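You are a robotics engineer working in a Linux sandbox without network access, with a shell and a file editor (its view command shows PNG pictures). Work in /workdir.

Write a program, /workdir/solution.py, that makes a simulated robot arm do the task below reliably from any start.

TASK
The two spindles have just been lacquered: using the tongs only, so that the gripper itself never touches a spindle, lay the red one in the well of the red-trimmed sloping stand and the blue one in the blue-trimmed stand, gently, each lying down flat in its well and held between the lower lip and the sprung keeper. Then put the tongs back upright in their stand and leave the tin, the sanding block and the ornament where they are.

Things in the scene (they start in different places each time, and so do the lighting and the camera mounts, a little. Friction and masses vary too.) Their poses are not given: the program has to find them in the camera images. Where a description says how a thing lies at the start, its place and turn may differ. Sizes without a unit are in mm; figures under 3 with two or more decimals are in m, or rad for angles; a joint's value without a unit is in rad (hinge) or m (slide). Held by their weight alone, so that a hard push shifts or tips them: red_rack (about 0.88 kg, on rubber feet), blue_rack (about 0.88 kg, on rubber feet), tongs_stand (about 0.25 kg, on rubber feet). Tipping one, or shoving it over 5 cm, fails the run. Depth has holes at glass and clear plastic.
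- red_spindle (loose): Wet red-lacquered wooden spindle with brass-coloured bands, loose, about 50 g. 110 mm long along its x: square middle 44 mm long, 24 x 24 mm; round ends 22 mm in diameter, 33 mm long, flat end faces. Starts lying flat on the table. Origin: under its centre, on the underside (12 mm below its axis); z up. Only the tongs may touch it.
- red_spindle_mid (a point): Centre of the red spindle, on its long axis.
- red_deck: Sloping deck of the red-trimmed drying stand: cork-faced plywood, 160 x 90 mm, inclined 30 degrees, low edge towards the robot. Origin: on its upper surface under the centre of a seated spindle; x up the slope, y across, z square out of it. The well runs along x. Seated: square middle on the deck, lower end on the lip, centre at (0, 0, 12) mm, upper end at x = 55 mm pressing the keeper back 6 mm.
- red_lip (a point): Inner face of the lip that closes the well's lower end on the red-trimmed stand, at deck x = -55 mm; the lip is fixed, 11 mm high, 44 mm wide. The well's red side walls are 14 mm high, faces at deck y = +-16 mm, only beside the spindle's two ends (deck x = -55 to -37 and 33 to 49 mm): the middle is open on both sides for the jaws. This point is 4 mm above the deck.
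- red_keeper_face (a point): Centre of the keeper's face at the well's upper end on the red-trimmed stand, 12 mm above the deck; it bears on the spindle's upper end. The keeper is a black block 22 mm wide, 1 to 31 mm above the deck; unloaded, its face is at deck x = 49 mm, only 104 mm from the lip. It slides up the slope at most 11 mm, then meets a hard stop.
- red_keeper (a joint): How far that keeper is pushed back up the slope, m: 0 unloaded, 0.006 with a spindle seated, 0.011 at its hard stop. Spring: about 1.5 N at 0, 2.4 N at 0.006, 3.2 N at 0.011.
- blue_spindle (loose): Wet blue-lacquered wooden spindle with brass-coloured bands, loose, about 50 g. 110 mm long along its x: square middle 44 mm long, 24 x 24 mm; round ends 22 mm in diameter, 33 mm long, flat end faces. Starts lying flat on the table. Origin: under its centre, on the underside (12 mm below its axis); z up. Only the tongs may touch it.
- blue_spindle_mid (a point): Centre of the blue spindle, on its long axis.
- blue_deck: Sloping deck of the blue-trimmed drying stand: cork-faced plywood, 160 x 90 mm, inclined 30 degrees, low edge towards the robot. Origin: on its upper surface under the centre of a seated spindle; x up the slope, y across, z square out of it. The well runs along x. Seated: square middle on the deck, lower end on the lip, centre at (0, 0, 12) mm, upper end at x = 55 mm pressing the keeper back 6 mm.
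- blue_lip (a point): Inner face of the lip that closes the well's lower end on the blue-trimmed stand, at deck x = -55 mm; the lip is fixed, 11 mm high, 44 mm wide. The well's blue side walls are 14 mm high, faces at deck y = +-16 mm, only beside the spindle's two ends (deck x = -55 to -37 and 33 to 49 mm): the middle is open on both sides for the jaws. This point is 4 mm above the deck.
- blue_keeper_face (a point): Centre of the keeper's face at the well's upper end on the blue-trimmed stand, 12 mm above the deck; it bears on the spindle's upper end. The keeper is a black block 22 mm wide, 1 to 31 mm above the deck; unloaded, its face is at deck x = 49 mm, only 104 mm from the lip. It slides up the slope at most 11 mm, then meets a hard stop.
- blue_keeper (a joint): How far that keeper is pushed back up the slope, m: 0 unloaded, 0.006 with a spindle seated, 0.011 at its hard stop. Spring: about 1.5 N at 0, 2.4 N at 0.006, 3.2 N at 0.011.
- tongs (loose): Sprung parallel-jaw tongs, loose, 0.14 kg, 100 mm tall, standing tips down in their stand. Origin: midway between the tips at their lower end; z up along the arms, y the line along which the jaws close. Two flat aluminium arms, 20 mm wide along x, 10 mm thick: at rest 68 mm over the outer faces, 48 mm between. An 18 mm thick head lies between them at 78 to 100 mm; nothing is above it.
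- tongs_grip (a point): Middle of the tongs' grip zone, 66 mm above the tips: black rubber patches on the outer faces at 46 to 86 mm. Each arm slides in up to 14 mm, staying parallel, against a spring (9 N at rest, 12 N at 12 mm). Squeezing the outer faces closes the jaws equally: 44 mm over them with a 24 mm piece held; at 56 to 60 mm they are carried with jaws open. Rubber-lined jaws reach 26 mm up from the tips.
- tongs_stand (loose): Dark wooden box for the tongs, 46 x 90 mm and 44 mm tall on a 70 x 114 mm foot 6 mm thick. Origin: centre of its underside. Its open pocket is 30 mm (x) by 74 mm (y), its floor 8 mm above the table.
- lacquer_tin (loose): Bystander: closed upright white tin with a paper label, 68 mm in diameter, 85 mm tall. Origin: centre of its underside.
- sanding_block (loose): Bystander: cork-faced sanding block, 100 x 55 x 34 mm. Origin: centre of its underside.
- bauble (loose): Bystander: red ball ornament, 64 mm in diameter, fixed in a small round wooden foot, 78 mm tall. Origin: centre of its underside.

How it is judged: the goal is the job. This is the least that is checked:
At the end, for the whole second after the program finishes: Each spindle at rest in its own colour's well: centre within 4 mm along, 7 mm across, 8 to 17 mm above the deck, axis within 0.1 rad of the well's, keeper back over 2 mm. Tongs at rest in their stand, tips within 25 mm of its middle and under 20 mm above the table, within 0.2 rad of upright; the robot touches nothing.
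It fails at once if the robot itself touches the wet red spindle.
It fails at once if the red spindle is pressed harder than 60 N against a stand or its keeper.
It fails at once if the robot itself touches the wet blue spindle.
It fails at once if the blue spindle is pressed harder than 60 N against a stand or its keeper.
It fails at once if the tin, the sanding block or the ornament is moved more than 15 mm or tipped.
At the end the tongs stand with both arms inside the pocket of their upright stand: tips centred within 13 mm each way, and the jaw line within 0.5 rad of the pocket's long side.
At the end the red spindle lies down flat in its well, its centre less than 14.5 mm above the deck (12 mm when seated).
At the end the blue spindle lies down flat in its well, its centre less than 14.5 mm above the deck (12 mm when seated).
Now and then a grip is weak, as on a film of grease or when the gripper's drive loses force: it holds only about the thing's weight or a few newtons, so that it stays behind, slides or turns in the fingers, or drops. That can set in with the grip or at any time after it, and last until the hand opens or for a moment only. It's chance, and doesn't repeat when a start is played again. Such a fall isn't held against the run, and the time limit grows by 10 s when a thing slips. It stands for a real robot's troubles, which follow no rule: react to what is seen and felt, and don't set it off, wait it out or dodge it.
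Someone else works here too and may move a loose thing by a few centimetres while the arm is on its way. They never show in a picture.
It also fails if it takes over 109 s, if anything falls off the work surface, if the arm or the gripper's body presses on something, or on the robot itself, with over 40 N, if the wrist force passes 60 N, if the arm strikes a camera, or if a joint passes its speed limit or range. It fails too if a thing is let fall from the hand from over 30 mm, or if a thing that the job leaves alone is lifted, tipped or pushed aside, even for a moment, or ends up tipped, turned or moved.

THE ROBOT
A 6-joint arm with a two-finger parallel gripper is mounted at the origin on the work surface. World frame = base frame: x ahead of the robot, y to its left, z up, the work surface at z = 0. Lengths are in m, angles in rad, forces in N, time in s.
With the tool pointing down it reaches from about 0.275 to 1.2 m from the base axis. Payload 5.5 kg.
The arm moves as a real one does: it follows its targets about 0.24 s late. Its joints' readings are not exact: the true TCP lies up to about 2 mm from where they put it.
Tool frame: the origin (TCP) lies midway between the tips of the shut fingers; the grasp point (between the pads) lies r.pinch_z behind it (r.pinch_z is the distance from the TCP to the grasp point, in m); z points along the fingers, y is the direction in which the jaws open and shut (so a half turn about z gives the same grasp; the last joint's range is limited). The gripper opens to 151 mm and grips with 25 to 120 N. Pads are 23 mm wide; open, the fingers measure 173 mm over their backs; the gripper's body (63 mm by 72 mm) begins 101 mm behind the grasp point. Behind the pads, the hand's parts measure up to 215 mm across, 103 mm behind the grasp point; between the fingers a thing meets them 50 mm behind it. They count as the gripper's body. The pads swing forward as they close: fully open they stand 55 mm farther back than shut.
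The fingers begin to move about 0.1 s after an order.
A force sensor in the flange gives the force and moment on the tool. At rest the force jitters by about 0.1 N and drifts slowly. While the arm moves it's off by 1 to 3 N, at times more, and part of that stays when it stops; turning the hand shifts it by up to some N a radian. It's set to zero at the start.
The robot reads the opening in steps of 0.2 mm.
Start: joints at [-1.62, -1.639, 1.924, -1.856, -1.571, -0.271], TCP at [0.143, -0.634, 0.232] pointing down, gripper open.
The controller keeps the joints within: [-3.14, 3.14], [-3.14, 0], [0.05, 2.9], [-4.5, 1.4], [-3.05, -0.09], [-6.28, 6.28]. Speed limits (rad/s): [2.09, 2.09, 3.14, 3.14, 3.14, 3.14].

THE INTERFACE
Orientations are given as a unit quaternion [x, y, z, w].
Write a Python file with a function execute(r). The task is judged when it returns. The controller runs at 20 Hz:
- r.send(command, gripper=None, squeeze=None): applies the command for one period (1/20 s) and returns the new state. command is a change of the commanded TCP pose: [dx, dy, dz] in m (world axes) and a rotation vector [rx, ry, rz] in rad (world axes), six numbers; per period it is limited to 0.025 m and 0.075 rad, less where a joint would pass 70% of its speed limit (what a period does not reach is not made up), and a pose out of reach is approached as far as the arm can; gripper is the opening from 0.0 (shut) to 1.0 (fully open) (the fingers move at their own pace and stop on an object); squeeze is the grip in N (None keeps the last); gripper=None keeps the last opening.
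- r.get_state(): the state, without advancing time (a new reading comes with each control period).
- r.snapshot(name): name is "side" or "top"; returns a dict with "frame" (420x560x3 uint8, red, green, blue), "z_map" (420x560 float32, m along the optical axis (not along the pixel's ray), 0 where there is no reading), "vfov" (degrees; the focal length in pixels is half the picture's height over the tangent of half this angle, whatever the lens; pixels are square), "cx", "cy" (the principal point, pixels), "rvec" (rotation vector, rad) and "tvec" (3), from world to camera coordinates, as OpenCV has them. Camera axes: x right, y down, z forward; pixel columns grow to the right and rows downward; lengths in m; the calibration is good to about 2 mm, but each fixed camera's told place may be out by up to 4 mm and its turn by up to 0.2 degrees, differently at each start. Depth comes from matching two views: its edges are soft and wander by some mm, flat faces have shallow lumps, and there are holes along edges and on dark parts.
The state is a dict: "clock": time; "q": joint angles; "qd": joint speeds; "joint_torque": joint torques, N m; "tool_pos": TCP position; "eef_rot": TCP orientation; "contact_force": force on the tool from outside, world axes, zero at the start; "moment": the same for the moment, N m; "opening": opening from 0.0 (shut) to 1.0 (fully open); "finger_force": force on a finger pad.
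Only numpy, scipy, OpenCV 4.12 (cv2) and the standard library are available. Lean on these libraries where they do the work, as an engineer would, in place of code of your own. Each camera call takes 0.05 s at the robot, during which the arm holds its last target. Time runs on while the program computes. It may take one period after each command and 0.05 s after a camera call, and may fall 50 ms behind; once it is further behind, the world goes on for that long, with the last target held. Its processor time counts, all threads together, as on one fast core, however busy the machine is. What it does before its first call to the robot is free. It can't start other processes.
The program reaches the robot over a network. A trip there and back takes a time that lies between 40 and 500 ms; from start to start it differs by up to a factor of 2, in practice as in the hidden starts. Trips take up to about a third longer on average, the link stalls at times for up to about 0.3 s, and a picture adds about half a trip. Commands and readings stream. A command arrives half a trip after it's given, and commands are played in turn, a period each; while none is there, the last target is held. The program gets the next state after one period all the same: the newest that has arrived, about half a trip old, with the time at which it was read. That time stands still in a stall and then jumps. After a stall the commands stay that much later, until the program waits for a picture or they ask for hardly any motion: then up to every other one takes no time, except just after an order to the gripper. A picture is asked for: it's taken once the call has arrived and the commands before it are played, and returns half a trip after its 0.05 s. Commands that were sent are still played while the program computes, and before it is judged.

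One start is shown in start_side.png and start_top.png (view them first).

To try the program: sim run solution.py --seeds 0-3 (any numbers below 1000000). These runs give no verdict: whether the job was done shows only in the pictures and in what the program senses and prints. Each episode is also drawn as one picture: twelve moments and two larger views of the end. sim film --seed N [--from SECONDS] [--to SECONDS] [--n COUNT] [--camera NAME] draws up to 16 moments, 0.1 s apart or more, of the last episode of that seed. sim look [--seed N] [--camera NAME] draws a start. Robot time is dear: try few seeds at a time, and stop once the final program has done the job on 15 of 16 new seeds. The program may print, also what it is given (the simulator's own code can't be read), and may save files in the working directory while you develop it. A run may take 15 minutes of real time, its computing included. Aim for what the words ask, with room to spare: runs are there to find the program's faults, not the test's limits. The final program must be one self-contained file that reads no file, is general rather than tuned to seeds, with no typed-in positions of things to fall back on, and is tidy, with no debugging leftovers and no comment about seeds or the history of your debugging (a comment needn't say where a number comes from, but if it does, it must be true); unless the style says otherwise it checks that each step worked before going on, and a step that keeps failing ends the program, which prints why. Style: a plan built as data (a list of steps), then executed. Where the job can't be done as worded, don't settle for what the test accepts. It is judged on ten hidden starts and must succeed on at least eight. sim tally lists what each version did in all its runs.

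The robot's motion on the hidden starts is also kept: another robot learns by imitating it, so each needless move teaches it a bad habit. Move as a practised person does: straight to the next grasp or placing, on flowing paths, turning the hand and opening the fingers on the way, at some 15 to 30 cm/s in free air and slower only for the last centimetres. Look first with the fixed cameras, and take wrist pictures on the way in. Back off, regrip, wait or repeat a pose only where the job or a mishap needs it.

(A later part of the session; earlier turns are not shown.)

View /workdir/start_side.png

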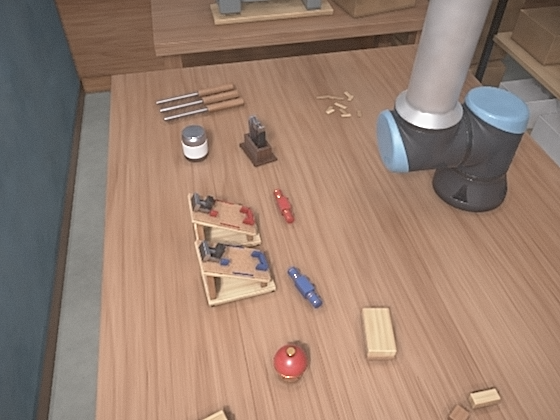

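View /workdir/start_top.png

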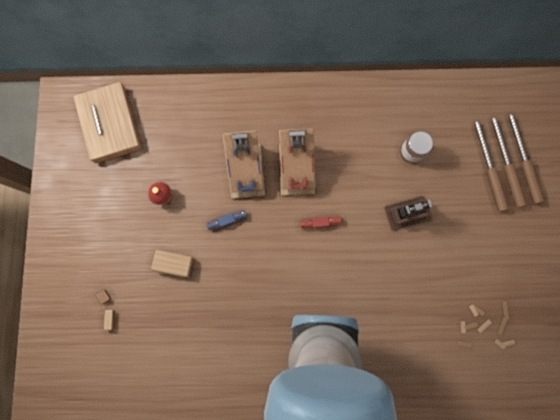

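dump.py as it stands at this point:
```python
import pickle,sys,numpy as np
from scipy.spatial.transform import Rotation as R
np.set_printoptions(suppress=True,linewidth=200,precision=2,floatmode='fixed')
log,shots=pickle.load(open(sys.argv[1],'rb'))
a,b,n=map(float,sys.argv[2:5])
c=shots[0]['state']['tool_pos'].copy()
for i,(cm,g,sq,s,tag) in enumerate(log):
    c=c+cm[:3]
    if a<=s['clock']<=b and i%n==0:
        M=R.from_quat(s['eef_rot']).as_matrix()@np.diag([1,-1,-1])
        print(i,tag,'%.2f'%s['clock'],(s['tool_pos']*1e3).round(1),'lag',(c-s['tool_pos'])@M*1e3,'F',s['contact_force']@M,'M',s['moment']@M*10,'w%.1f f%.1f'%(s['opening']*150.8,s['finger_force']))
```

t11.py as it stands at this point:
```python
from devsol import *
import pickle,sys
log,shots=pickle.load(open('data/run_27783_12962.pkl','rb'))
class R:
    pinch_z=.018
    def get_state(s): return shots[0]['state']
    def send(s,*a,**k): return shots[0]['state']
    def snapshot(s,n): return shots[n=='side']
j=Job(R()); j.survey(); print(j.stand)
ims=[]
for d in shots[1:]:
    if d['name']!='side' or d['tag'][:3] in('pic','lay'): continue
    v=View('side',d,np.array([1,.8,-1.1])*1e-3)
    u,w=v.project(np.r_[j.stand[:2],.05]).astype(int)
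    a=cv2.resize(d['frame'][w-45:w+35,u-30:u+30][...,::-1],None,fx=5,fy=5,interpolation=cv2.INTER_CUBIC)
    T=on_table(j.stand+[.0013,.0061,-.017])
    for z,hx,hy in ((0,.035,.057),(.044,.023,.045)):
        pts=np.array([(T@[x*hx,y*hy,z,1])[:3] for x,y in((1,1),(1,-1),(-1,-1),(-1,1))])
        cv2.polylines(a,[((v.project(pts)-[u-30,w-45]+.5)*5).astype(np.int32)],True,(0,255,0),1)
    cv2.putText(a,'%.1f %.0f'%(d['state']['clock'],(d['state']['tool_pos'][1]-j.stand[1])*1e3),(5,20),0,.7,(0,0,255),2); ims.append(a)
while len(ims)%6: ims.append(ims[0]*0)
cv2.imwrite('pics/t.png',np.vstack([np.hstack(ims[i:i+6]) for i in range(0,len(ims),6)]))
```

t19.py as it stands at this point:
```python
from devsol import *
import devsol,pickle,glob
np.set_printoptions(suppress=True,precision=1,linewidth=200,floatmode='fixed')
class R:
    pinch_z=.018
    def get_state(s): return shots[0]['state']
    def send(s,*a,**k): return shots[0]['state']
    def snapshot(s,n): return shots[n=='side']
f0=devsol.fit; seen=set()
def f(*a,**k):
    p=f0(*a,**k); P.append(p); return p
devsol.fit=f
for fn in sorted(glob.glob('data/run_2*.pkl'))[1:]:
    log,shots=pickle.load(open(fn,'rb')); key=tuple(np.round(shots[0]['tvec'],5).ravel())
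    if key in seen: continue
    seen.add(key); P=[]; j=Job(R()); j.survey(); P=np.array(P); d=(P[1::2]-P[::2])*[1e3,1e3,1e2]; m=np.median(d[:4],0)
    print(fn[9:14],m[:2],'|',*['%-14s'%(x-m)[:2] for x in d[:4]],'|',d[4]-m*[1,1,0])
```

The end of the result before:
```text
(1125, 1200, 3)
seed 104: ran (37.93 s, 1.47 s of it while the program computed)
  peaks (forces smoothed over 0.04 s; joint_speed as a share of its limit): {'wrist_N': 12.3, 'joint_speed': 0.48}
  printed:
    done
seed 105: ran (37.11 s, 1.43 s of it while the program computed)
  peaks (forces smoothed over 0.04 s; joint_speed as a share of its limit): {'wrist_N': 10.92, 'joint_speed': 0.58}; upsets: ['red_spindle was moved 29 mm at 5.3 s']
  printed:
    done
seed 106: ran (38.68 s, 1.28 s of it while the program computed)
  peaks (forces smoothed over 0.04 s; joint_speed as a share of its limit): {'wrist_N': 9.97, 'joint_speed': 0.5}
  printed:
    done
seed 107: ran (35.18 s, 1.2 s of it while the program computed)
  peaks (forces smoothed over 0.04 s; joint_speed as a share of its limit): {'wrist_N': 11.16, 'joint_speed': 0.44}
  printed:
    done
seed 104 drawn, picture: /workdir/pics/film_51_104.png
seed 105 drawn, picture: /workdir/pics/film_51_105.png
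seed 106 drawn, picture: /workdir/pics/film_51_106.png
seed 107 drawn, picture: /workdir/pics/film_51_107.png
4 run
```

```bash
cd /workdir && sim run solution.py --seeds 108-111 | grep -v 'drawn' | grep -v ' s: \(find the things$\|take the tongs$\|pick up\|lay the\|put the tongs back\|withdraw\)'
```

```text
seed 108: ran (39.83 s, 1.08 s of it while the program computed)
  peaks (forces smoothed over 0.04 s; joint_speed as a share of its limit): {'wrist_N': 11.9, 'joint_speed': 0.43}; upsets: ['red_spindle was moved 27 mm at 8.4 s']
  printed:
    done
seed 109: ran (36.08 s, 1.34 s of it while the program computed)
  peaks (forces smoothed over 0.04 s; joint_speed as a share of its limit): {'wrist_N': 11.8, 'joint_speed': 0.57}
  printed:
    done
seed 110: ran (50.14 s, 2.59 s of it while the program computed)
  peaks (forces smoothed over 0.04 s; joint_speed as a share of its limit): {'wrist_N': 33.86, 'joint_speed': 0.4}
  printed:
     32.8 s: the tongs did not go into their pocket
     32.8 s: measure the grip
     38.1 s: the tongs did not go into their pocket
     38.1 s: measure the grip
     43.3 s: the tongs did not go into their pocket
     43.3 s: measure the grip
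     48.7 s: the tongs did not go into their pocket
    stopped: 'put the tongs back' failed 4 times, at last because the tongs did not go into their pocket
seed 111: ran (38.33 s, 1.3 s of it while the program computed)
  peaks (forces smoothed over 0.04 s; joint_speed as a share of its limit): {'wrist_N': 10.41, 'joint_speed': 0.42}
  printed:
    done
4 run
```

```bash
cd /workdir && sim film --seed 110 --from 29 --to 50 --n 16; ls pics/*110*; cp pics/film_*_110.png pics/f110.png
```

View /workdir/pics/f110.png

```text
picture: /workdir/pics/part_3_110.png
pics/film_55_110.png
pics/part_3_110.png
```

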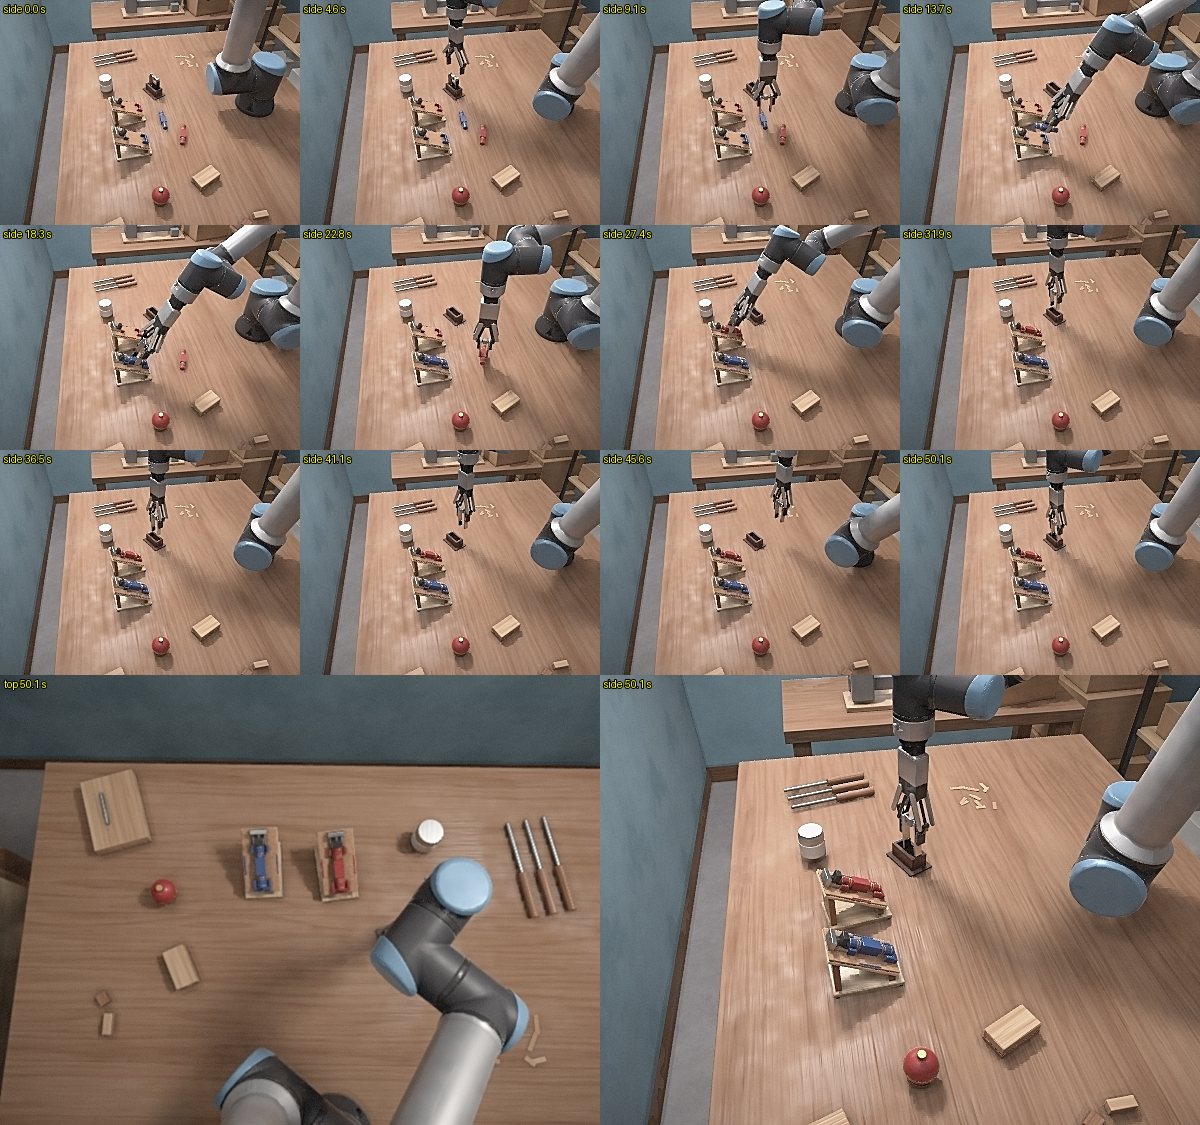

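```bash
cd /workdir && sim run dev.py --seeds 110 | grep -v 'tint\|seat '
```

```text
seed 110: ran (51.42 s, 2.54 s of it while the program computed)
  peaks (forces smoothed over 0.04 s; joint_speed as a share of its limit): {'wrist_N': 17.21, 'joint_speed': 0.4}
  printed:
      0.0 s: find the things
      0.5 s: take the tongs
      look [-1.6  7.7 -7.7] [ -2.9 -10.6   0.    0.    0.    0.    0.    0. ] 4.31
      stand 1.0 0.18 [ 3.7 12.9  0. ] [0. 0. 0.]
      6.0 s: pick up the blue spindle
      look [-2.2  7.3 -7.1] [-0.6  0.7  0.   0.   0.   0.   0.   0. ] 8.74
      spindle 0.79 [ 9.8  8.6 -2.2] [ 0.9  3.1 -2.2]
      bite 0.04191551724137932 [-1.1  0.9  5.2]
     10.4 s: lay the blue spindle in its well
      look [-1.2  6.1 -6.1] [ 1.3  1.5  3.1 -0.6  6.3  0.5 -0.1  8.9] 13.26
      rack [ 7.5  5.2 -0.4]
      touch -5.9 0.8 [ 3. -0. 27.] 0.4
      landed True [ 0.79  0.06 12.52] 3.8 [-2.86  0.22  5.13]
     17.7 s: pick up the red spindle
      look [-2.2  6.2 -6. ] [-1.1  0.1  3.1 -0.6  6.3  0.   0.   0. ] 20.42
      spindle 0.9 [10.2  1.2 -9.8] [ 0.9  2.9 -9.8]
      bite 0.04191551724137932 [-2.7  0.3  5.7]
     22.0 s: lay the red spindle in its well
      look [-1.8  6.3 -6.2] [ 0.4 -0.3  2.9 -0.7 10.9 -0.8  0.1  1.7] 24.7
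      rack [ 8.3  4.7 -2.4]
      touch -6.1 1.1 [ 1.79  0.   27.  ] 0.4
      landed True [ 0.74  0.17 13.49] 3.8 [-2.76  0.99  5.46]
     29.0 s: put the tongs back
      look [-2.2  7.3 -7.1] [-0.6 -1.3  3.5 -0.4  5.8  0.   0.   0. ] 31.23
      stand 0.99 1.24 [-2.6  3.8  0. ] [0. 0. 0.]
     32.7 s: the tongs did not go into their pocket
     32.7 s: measure the grip
      look [-2.3  7.2 -7. ] [-0.1  0.2  2.7 -0.9 10.   0.   0.   0. ] 34.52
     34.5 s: put the tongs back
      look [-2.2  7.6 -7.4] [ 0.1 -0.6  2.3 -0.8  9.9  0.   0.   0. ] 36.41
      stand 0.99 1.24 [0.1 0.6 0. ] [0. 0. 0.]
     38.0 s: the tongs did not go into their pocket
     38.0 s: measure the grip
      look [-2.3  7.5 -7.3] [-0.1  0.1  2.  -0.4 44.2  0.   0.   0. ] 39.82
     39.8 s: put the tongs back
      look [-1.9  7.6 -7.5] [ 0.4 -0.2  1.4 -0.3 44.4  0.   0.   0. ] 41.73
      stand 0.99 1.24 [0.3 0.2 0. ] [0. 0. 0.]
     43.2 s: the tongs did not go into their pocket
     43.2 s: measure the grip
      look [-2.3  7.2 -7. ] [ -0.3   0.7   3.    3.7 -17.9   0.    0.    0. ] 45.14
     45.1 s: put the tongs back
      look [-2.3  7.5 -7.4] [ -0.1  -0.5   2.6   4.  -20.2   0.    0.    0. ] 47.04
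      stand 0.99 1.24 [-0.4 -0.2  0. ] [0. 0. 0.]
     48.5 s: the tongs did not go into their pocket
    stopped: 'put the tongs back' failed 4 times, at last because the tongs did not go into their pocket
    saved data/run_28446_2348.pkl
seed 110 drawn, picture: /workdir/pics/film_56_110.png
1 run
```

```bash
cd /workdir && python3 dump.py data/run_28446_2348.pkl 4.3 7 2 | cut -c1-190;  python3 dump.py data/run_28446_2348.pkl 31.8 33.2 1 | cut -c1-190; python3 dump.py data/run_28446_2348.pkl 37.5 38.4 2 | cut -c1-190; sed -i 's/run_27783_12962/run_28446_2348/; s/np.array(\[1,.8,-1.1\])/np.array([-1.6,7.7,-7.7])/; s/j.stand+\[.0013,.0061,-.017\]/j.stand+[.0037,.0129,0]/' t11.py; OMP_NUM_THREADS=1 python3 t11.py; sed -i "s/sorted(glob.glob('data\/run_2\*.pkl'))\[1:\]/['data\/run_28446_2348.pkl']/" t19.py; python3 t19.py
```

View /workdir/pics/t.png

```text
64 take the tongs 4.42 [ 482.00 -185.20  133.60] lag [-0.27 -0.27 -0.50] F [ 8.21 -2.39  0.22] M [0.73 2.84 1.48] w97.9 f0.0
66 take the tongs 4.53 [ 482.00 -185.20  133.50] lag [-2.13 -2.38 -2.95] F [ 8.15 -2.39 -0.15] M [0.74 2.75 1.47] w97.9 f0.0
68 take the tongs 4.62 [ 482.00 -185.20  133.40] lag [-5.97 -6.74 -9.55] F [ 8.45 -2.47  0.42] M [0.81 2.75 1.47] w97.9 f0.0
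70 take the tongs 4.72 [ 482.20 -184.80  133.10] lag [ -7.61  -8.67 -20.91] F [ 8.43 -2.38  0.12] M [1.10 2.41 1.48] w97.9 f0.0
72 take the tongs 4.83 [ 482.80 -183.00  131.30] lag [ -7.05  -8.17 -32.09] F [ 7.27 -2.34  0.82] M [1.08 2.01 1.26] w97.9 f0.0
74 take the tongs 4.92 [ 483.80 -179.80  126.70] lag [ -4.96  -6.01 -40.45] F [ 7.26 -2.48  1.52] M [0.55 2.37 1.28] w97.9 f0.0
76 take the tongs 5.03 [ 484.70 -176.80  118.50] lag [ -2.84  -3.71 -45.26] F [ 8.12 -1.38  1.02] M [0.01 2.78 1.52] w97.9 f0.0
78 take the tongs 5.12 [ 485.30 -174.70  107.80] lag [ -1.43  -2.03 -47.26] F [ 8.11 -2.58 -0.08] M [0.52 2.86 1.42] w97.9 f0.0
80 take the tongs 5.22 [ 485.70 -173.60   96.00] lag [ -0.58  -1.18 -44.31] F [ 6.86 -2.92  0.95] M [0.62 2.58 1.23] w97.9 f0.0
82 take the tongs 5.33 [ 485.90 -173.00   83.50] lag [ -0.17  -0.74 -34.74] F [ 7.45 -2.54  0.38] M [0.66 2.63 1.34] w97.9 f0.0
84 take the tongs 5.42 [ 485.90 -172.70   71.20] lag [ -0.01  -0.50 -22.80] F [ 8.51 -1.82  1.24] M [2.74 2.59 1.29] w97.9 f0.2
86 take the tongs 5.53 [ 485.90 -172.60   61.20] lag [  0.02  -0.33 -12.78] F [ 6.95 -1.50 -0.30] M [2.85 2.49 1.21] w97.9 f0.2
88 take the tongs 5.62 [ 485.70 -172.40   55.10] lag [-0.02 -0.13 -6.73] F [ 7.15 -1.81  0.45] M [2.60 2.45 1.32] w97.9 f0.2
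90 take the tongs 5.72 [ 485.70 -172.30   51.40] lag [-0.02 -0.07 -2.25] F [ 6.86 -2.00 -0.33] M [2.76 2.40 1.11] w97.9 f0.2
92 take the tongs 5.83 [ 485.70 -172.40   49.80] lag [ 0.01 -0.11 -0.68] F [ 7.45 -0.87  0.23] M [3.23 2.26 1.22] w83.5 f0.0
94 take the tongs 5.92 [ 486.10 -172.80   49.60] lag [ 0.16 -0.63 -0.47] F [ 7.31 -1.64  2.03] M [4.08 3.01 1.30] w69.7 f0.3
96 pick up the blue spindle 6.03 [ 486.50 -173.00   50.00] lag [ 0.42 -1.04 -0.46] F [ 9.88 -3.89 15.97] M [-9.14 -4.54  1.38] w65.3 f12.2
98 pick up the blue spindle 6.12 [ 486.50 -173.00   50.10] lag [ 0.42 -0.99  3.32] F [ 9.80 -3.58 14.96] M [-7.13 -3.68  1.62] w65.3 f12.1
100 pick up the blue spindle 6.22 [ 486.50 -173.00   50.10] lag [ 0.41 -0.96 13.64] F [ 9.57 -3.88 14.46] M [-6.35 -2.99  1.65] w65.3 f11.8
102 pick up the blue spindle 6.33 [ 486.20 -172.70   50.30] lag [ 0.25 -0.61 30.89] F [ 7.77 -1.63  0.15] M [3.14 3.75 1.35] w65.2 f9.5
104 pick up the blue spindle 6.42 [ 485.50 -172.10   52.00] lag [-0.09  0.17 52.38] F [ 8.01 -2.74 -1.52] M [0.40 2.51 1.40] w65.2 f9.7
106 pick up the blue spindle 6.53 [ 485.40 -172.10   59.20] lag [-0.75 -1.21 66.50] F [ 7.96 -2.58 -2.41] M [0.87 2.72 1.35] w65.2 f9.7
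108 pick up the blue spindle 6.62 [ 485.50 -172.20   71.70] lag [-3.44 -7.85 69.09] F [ 7.42 -2.42 -2.59] M [0.87 2.48 1.22] w59.2 f10.6
110 pick up the blue spindle 6.72 [ 485.90 -172.30   89.30] lag [ -7.97 -19.25  61.81] F [ 7.76 -2.82 -1.38] M [1.29 2.43 1.25] w59.2 f10.6
112 pick up the blue spindle 6.83 [ 486.20 -171.20  108.40] lag [-14.04 -33.46  48.71] F [ 8.07 -2.69 -1.77] M [2.25 2.17 1.14] w59.2 f10.6
114 pick up the blue spindle 6.92 [ 486.10 -166.70  125.50] lag [-20.82 -46.13  33.72] F [ 8.02 -1.48  0.15] M [2.29 1.91 1.23] w59.2 f10.6
564 put the tongs back 31.80 [ 483.00 -173.00  120.30] lag [ -1.63   4.01 -26.93] F [ 3.55  9.39 -0.63] M [-3.49  1.50  1.96] w59.0 f9.5
565 put the tongs back 31.84 [ 482.70 -172.70  118.80] lag [ -1.51   3.66 -27.77] F [ 3.38  9.63 -0.46] M [-3.67  1.46  1.87] w59.0 f9.5
566 put the tongs back 31.90 [ 482.20 -172.20  115.70] lag [ -1.23   2.96 -25.63] F [ 2.70  9.93 -0.44] M [-3.53  1.24  1.87] w59.0 f9.5
567 put the tongs back 31.95 [ 481.70 -171.70  112.20] lag [ -0.97   2.28 -22.41] F [ 3.21 10.68 -0.59] M [-3.27  1.34  1.90] w59.0 f9.5
568 put the tongs back 32.00 [ 481.20 -171.20  108.00] lag [ -0.70   1.63 -18.27] F [ 3.60 10.86 -1.73] M [-3.39  1.30  2.02] w59.0 f9.5
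569 put the tongs back 32.05 [ 480.80 -170.80  103.90] lag [ -0.48   1.10 -14.20] F [ 3.76 10.49 -1.28] M [-3.37  1.29  2.00] w59.0 f9.5
570 put the tongs back 32.10 [ 480.50 -170.50  100.20] lag [ -0.29   0.67 -10.51] F [ 3.99 10.18 -1.70] M [-3.36  1.49  2.11] w59.0 f9.5
571 put the tongs back 32.15 [ 480.30 -170.30   97.30] lag [-0.16  0.38 -7.54] F [ 3.15 10.14 -1.90] M [-3.25  1.26  2.01] w59.0 f9.5
572 put the tongs back 32.20 [ 480.10 -170.10   94.90] lag [-0.07  0.16 -6.32] F [ 2.40 10.31 -0.97] M [-3.43  1.01  1.85] w59.0 f9.5
573 put the tongs back 32.24 [ 480.00 -170.00   93.50] lag [-0.03  0.05 -5.99] F [ 2.41  9.99 -1.28] M [-3.40  1.08  1.83] w59.0 f9.5
574 put the tongs back 32.30 [ 480.00 -170.00   92.10] lag [ 0.01 -0.04 -5.70] F [ 2.99  9.98 -0.99] M [-3.49  1.06  1.91] w59.0 f9.5
575 put the tongs back 32.35 [ 479.90 -169.90   91.30] lag [ 0.01 -0.08 -6.02] F [ 2.83 10.29 -0.85] M [-3.47  1.11  1.96] w59.0 f9.5
576 put the tongs back 32.39 [ 479.90 -169.90   90.80] lag [ 0.01 -0.09 -6.65] F [ 2.81 10.04 -1.14] M [-3.40  1.12  1.85] w59.0 f9.5
577 put the tongs back 32.45 [ 479.90 -169.90   90.10] lag [-0.00 -0.07 -7.08] F [ 2.63  9.90 -0.83] M [-3.34  1.07  1.87] w59.0 f9.5
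578 put the tongs back 32.50 [ 480.00 -169.90   89.40] lag [-0.01 -0.07 -7.50] F [ 3.46  9.72 -1.02] M [-3.34  1.33  1.97] w59.0 f9.5
579 put the tongs back 32.55 [ 480.00 -169.90   88.50] lag [-0.01 -0.07 -7.81] F [ 3.70  9.96 -1.12] M [-3.34  1.32  2.02] w59.0 f9.5
580 put the tongs back 32.60 [ 479.90 -169.90   87.60] lag [-0.01 -0.08 -8.02] F [ 3.15 10.59  2.28] M [-0.90  2.02  2.12] w59.0 f9.7
581 put the tongs back 32.64 [ 480.20 -170.10   87.10] lag [-0.14  0.14 -8.46] F [ 1.89 13.07 12.03] M [11.91  6.51  2.48] w59.0 f10.9
582 put the tongs back 32.69 [ 480.50 -170.30   86.50] lag [-0.24  0.47  3.62] F [ 1.94 12.69 15.95] M [11.60  5.50  2.37] w59.0 f11.9
583 measure the grip 32.75 [ 480.80 -170.60   85.60] lag [-0.41  0.87  4.91] F [ 1.83 10.72 16.59] M [4.05 4.17 2.14] w59.0 f11.2
584 measure the grip 32.80 [ 481.00 -170.90   84.80] lag [-0.50  1.22  6.90] F [ 2.33  8.86 16.65] M [-5.91  3.46  2.06] w59.0 f10.2
585 measure the grip 32.83 [ 481.20 -171.00   84.30] lag [-0.53  1.46 10.09] F [ 2.40  6.86 16.44] M [-13.65   2.93   1.95] w59.0 f9.3
586 measure the grip 32.90 [ 481.30 -171.20   83.60] lag [-0.49  1.62 14.98] F [ 2.41  6.54 15.02] M [-14.51   1.68   1.88] w59.0 f9.2
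587 measure the grip 32.95 [ 480.90 -170.90   84.40] lag [-0.29  1.15 20.33] F [2.76 9.05 2.76] M [-7.54 -0.06  1.91] w59.0 f9.3
588 measure the grip 33.00 [ 480.20 -170.20   85.30] lag [ 0.06  0.28 26.95] F [ 2.66 10.16 -1.85] M [-2.38  1.63  1.91] w59.0 f9.8
589 measure the grip 33.05 [ 480.00 -169.90   86.80] lag [ 0.22 -0.04 33.38] F [ 2.74 10.01 -2.37] M [-2.96  1.38  1.91] w59.0 f9.8
590 measure the grip 33.10 [ 479.90 -169.90   88.80] lag [-0.68  0.35 39.00] F [ 3.29  9.60 -1.87] M [-3.17  1.32  1.95] w59.0 f9.8
591 measure the grip 33.15 [ 479.90 -169.80   91.40] lag [-3.27  1.57 43.33] F [ 2.70  9.81 -2.45] M [-3.30  1.23  1.87] w59.0 f9.8
592 measure the grip 33.20 [ 479.80 -169.80   94.80] lag [-7.66  3.67 46.53] F [ 2.34 10.05 -2.69] M [-3.23  1.36  1.90] w59.0 f9.8
660 put the tongs back 37.51 [ 481.10 -168.70   91.70] lag [ 0.05 -0.17 -6.04] F [ 2.84 10.18 -1.60] M [-3.20  1.37  1.88] w59.0 f9.8
662 put the tongs back 37.61 [ 481.20 -168.80   90.50] lag [-0.01 -0.12 -7.09] F [ 2.68 10.26 -1.01] M [-3.44  1.34  1.95] w59.0 f9.8
664 put the tongs back 37.70 [ 481.20 -168.80   89.10] lag [-0.03 -0.09 -7.95] F [ 2.63 10.01 -0.99] M [-3.46  1.30  1.93] w59.0 f9.8
666 put the tongs back 37.81 [ 481.20 -168.80   87.10] lag [-0.04 -0.09 -8.03] F [ 2.79 10.31 -1.19] M [-3.49  1.38  1.96] w59.0 f9.8
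668 put the tongs back 37.91 [ 481.20 -168.80   85.00] lag [-0.03 -0.10 -7.95] F [ 3.27 10.05 -0.81] M [-3.43  1.39  2.04] w59.0 f9.8
670 put the tongs back 37.99 [ 481.70 -169.10   83.80] lag [-0.23  0.41  3.31] F [ 2.99 12.13 17.07] M [12.45  3.55  2.21] w59.0 f12.2
672 measure the grip 38.11 [ 482.40 -169.80   82.10] lag [-0.50  1.34  6.62] F [ 1.90  7.82 17.73] M [-9.75  3.62  2.00] w59.0 f10.0
674 measure the grip 38.21 [ 482.70 -170.30   81.10] lag [-0.47  1.86 14.55] F [ 2.82  4.42 14.26] M [-24.84   2.26   1.95] w59.0 f8.4
676 measure the grip 38.30 [ 481.70 -169.20   82.40] lag [ 0.11  0.49 26.86] F [ 2.36 10.42 -1.70] M [-2.34  1.56  1.85] w59.0 f10.1
[ 0.48202192 -0.1851601   0.4477425 ]
28446 [ 4.7 -8.9] | [ 1.9 -1.6]    [-3.5  8.1]    [1.9 1.6]      [-1.9 -2.9]    | [1.4 1.6 1.2]
```

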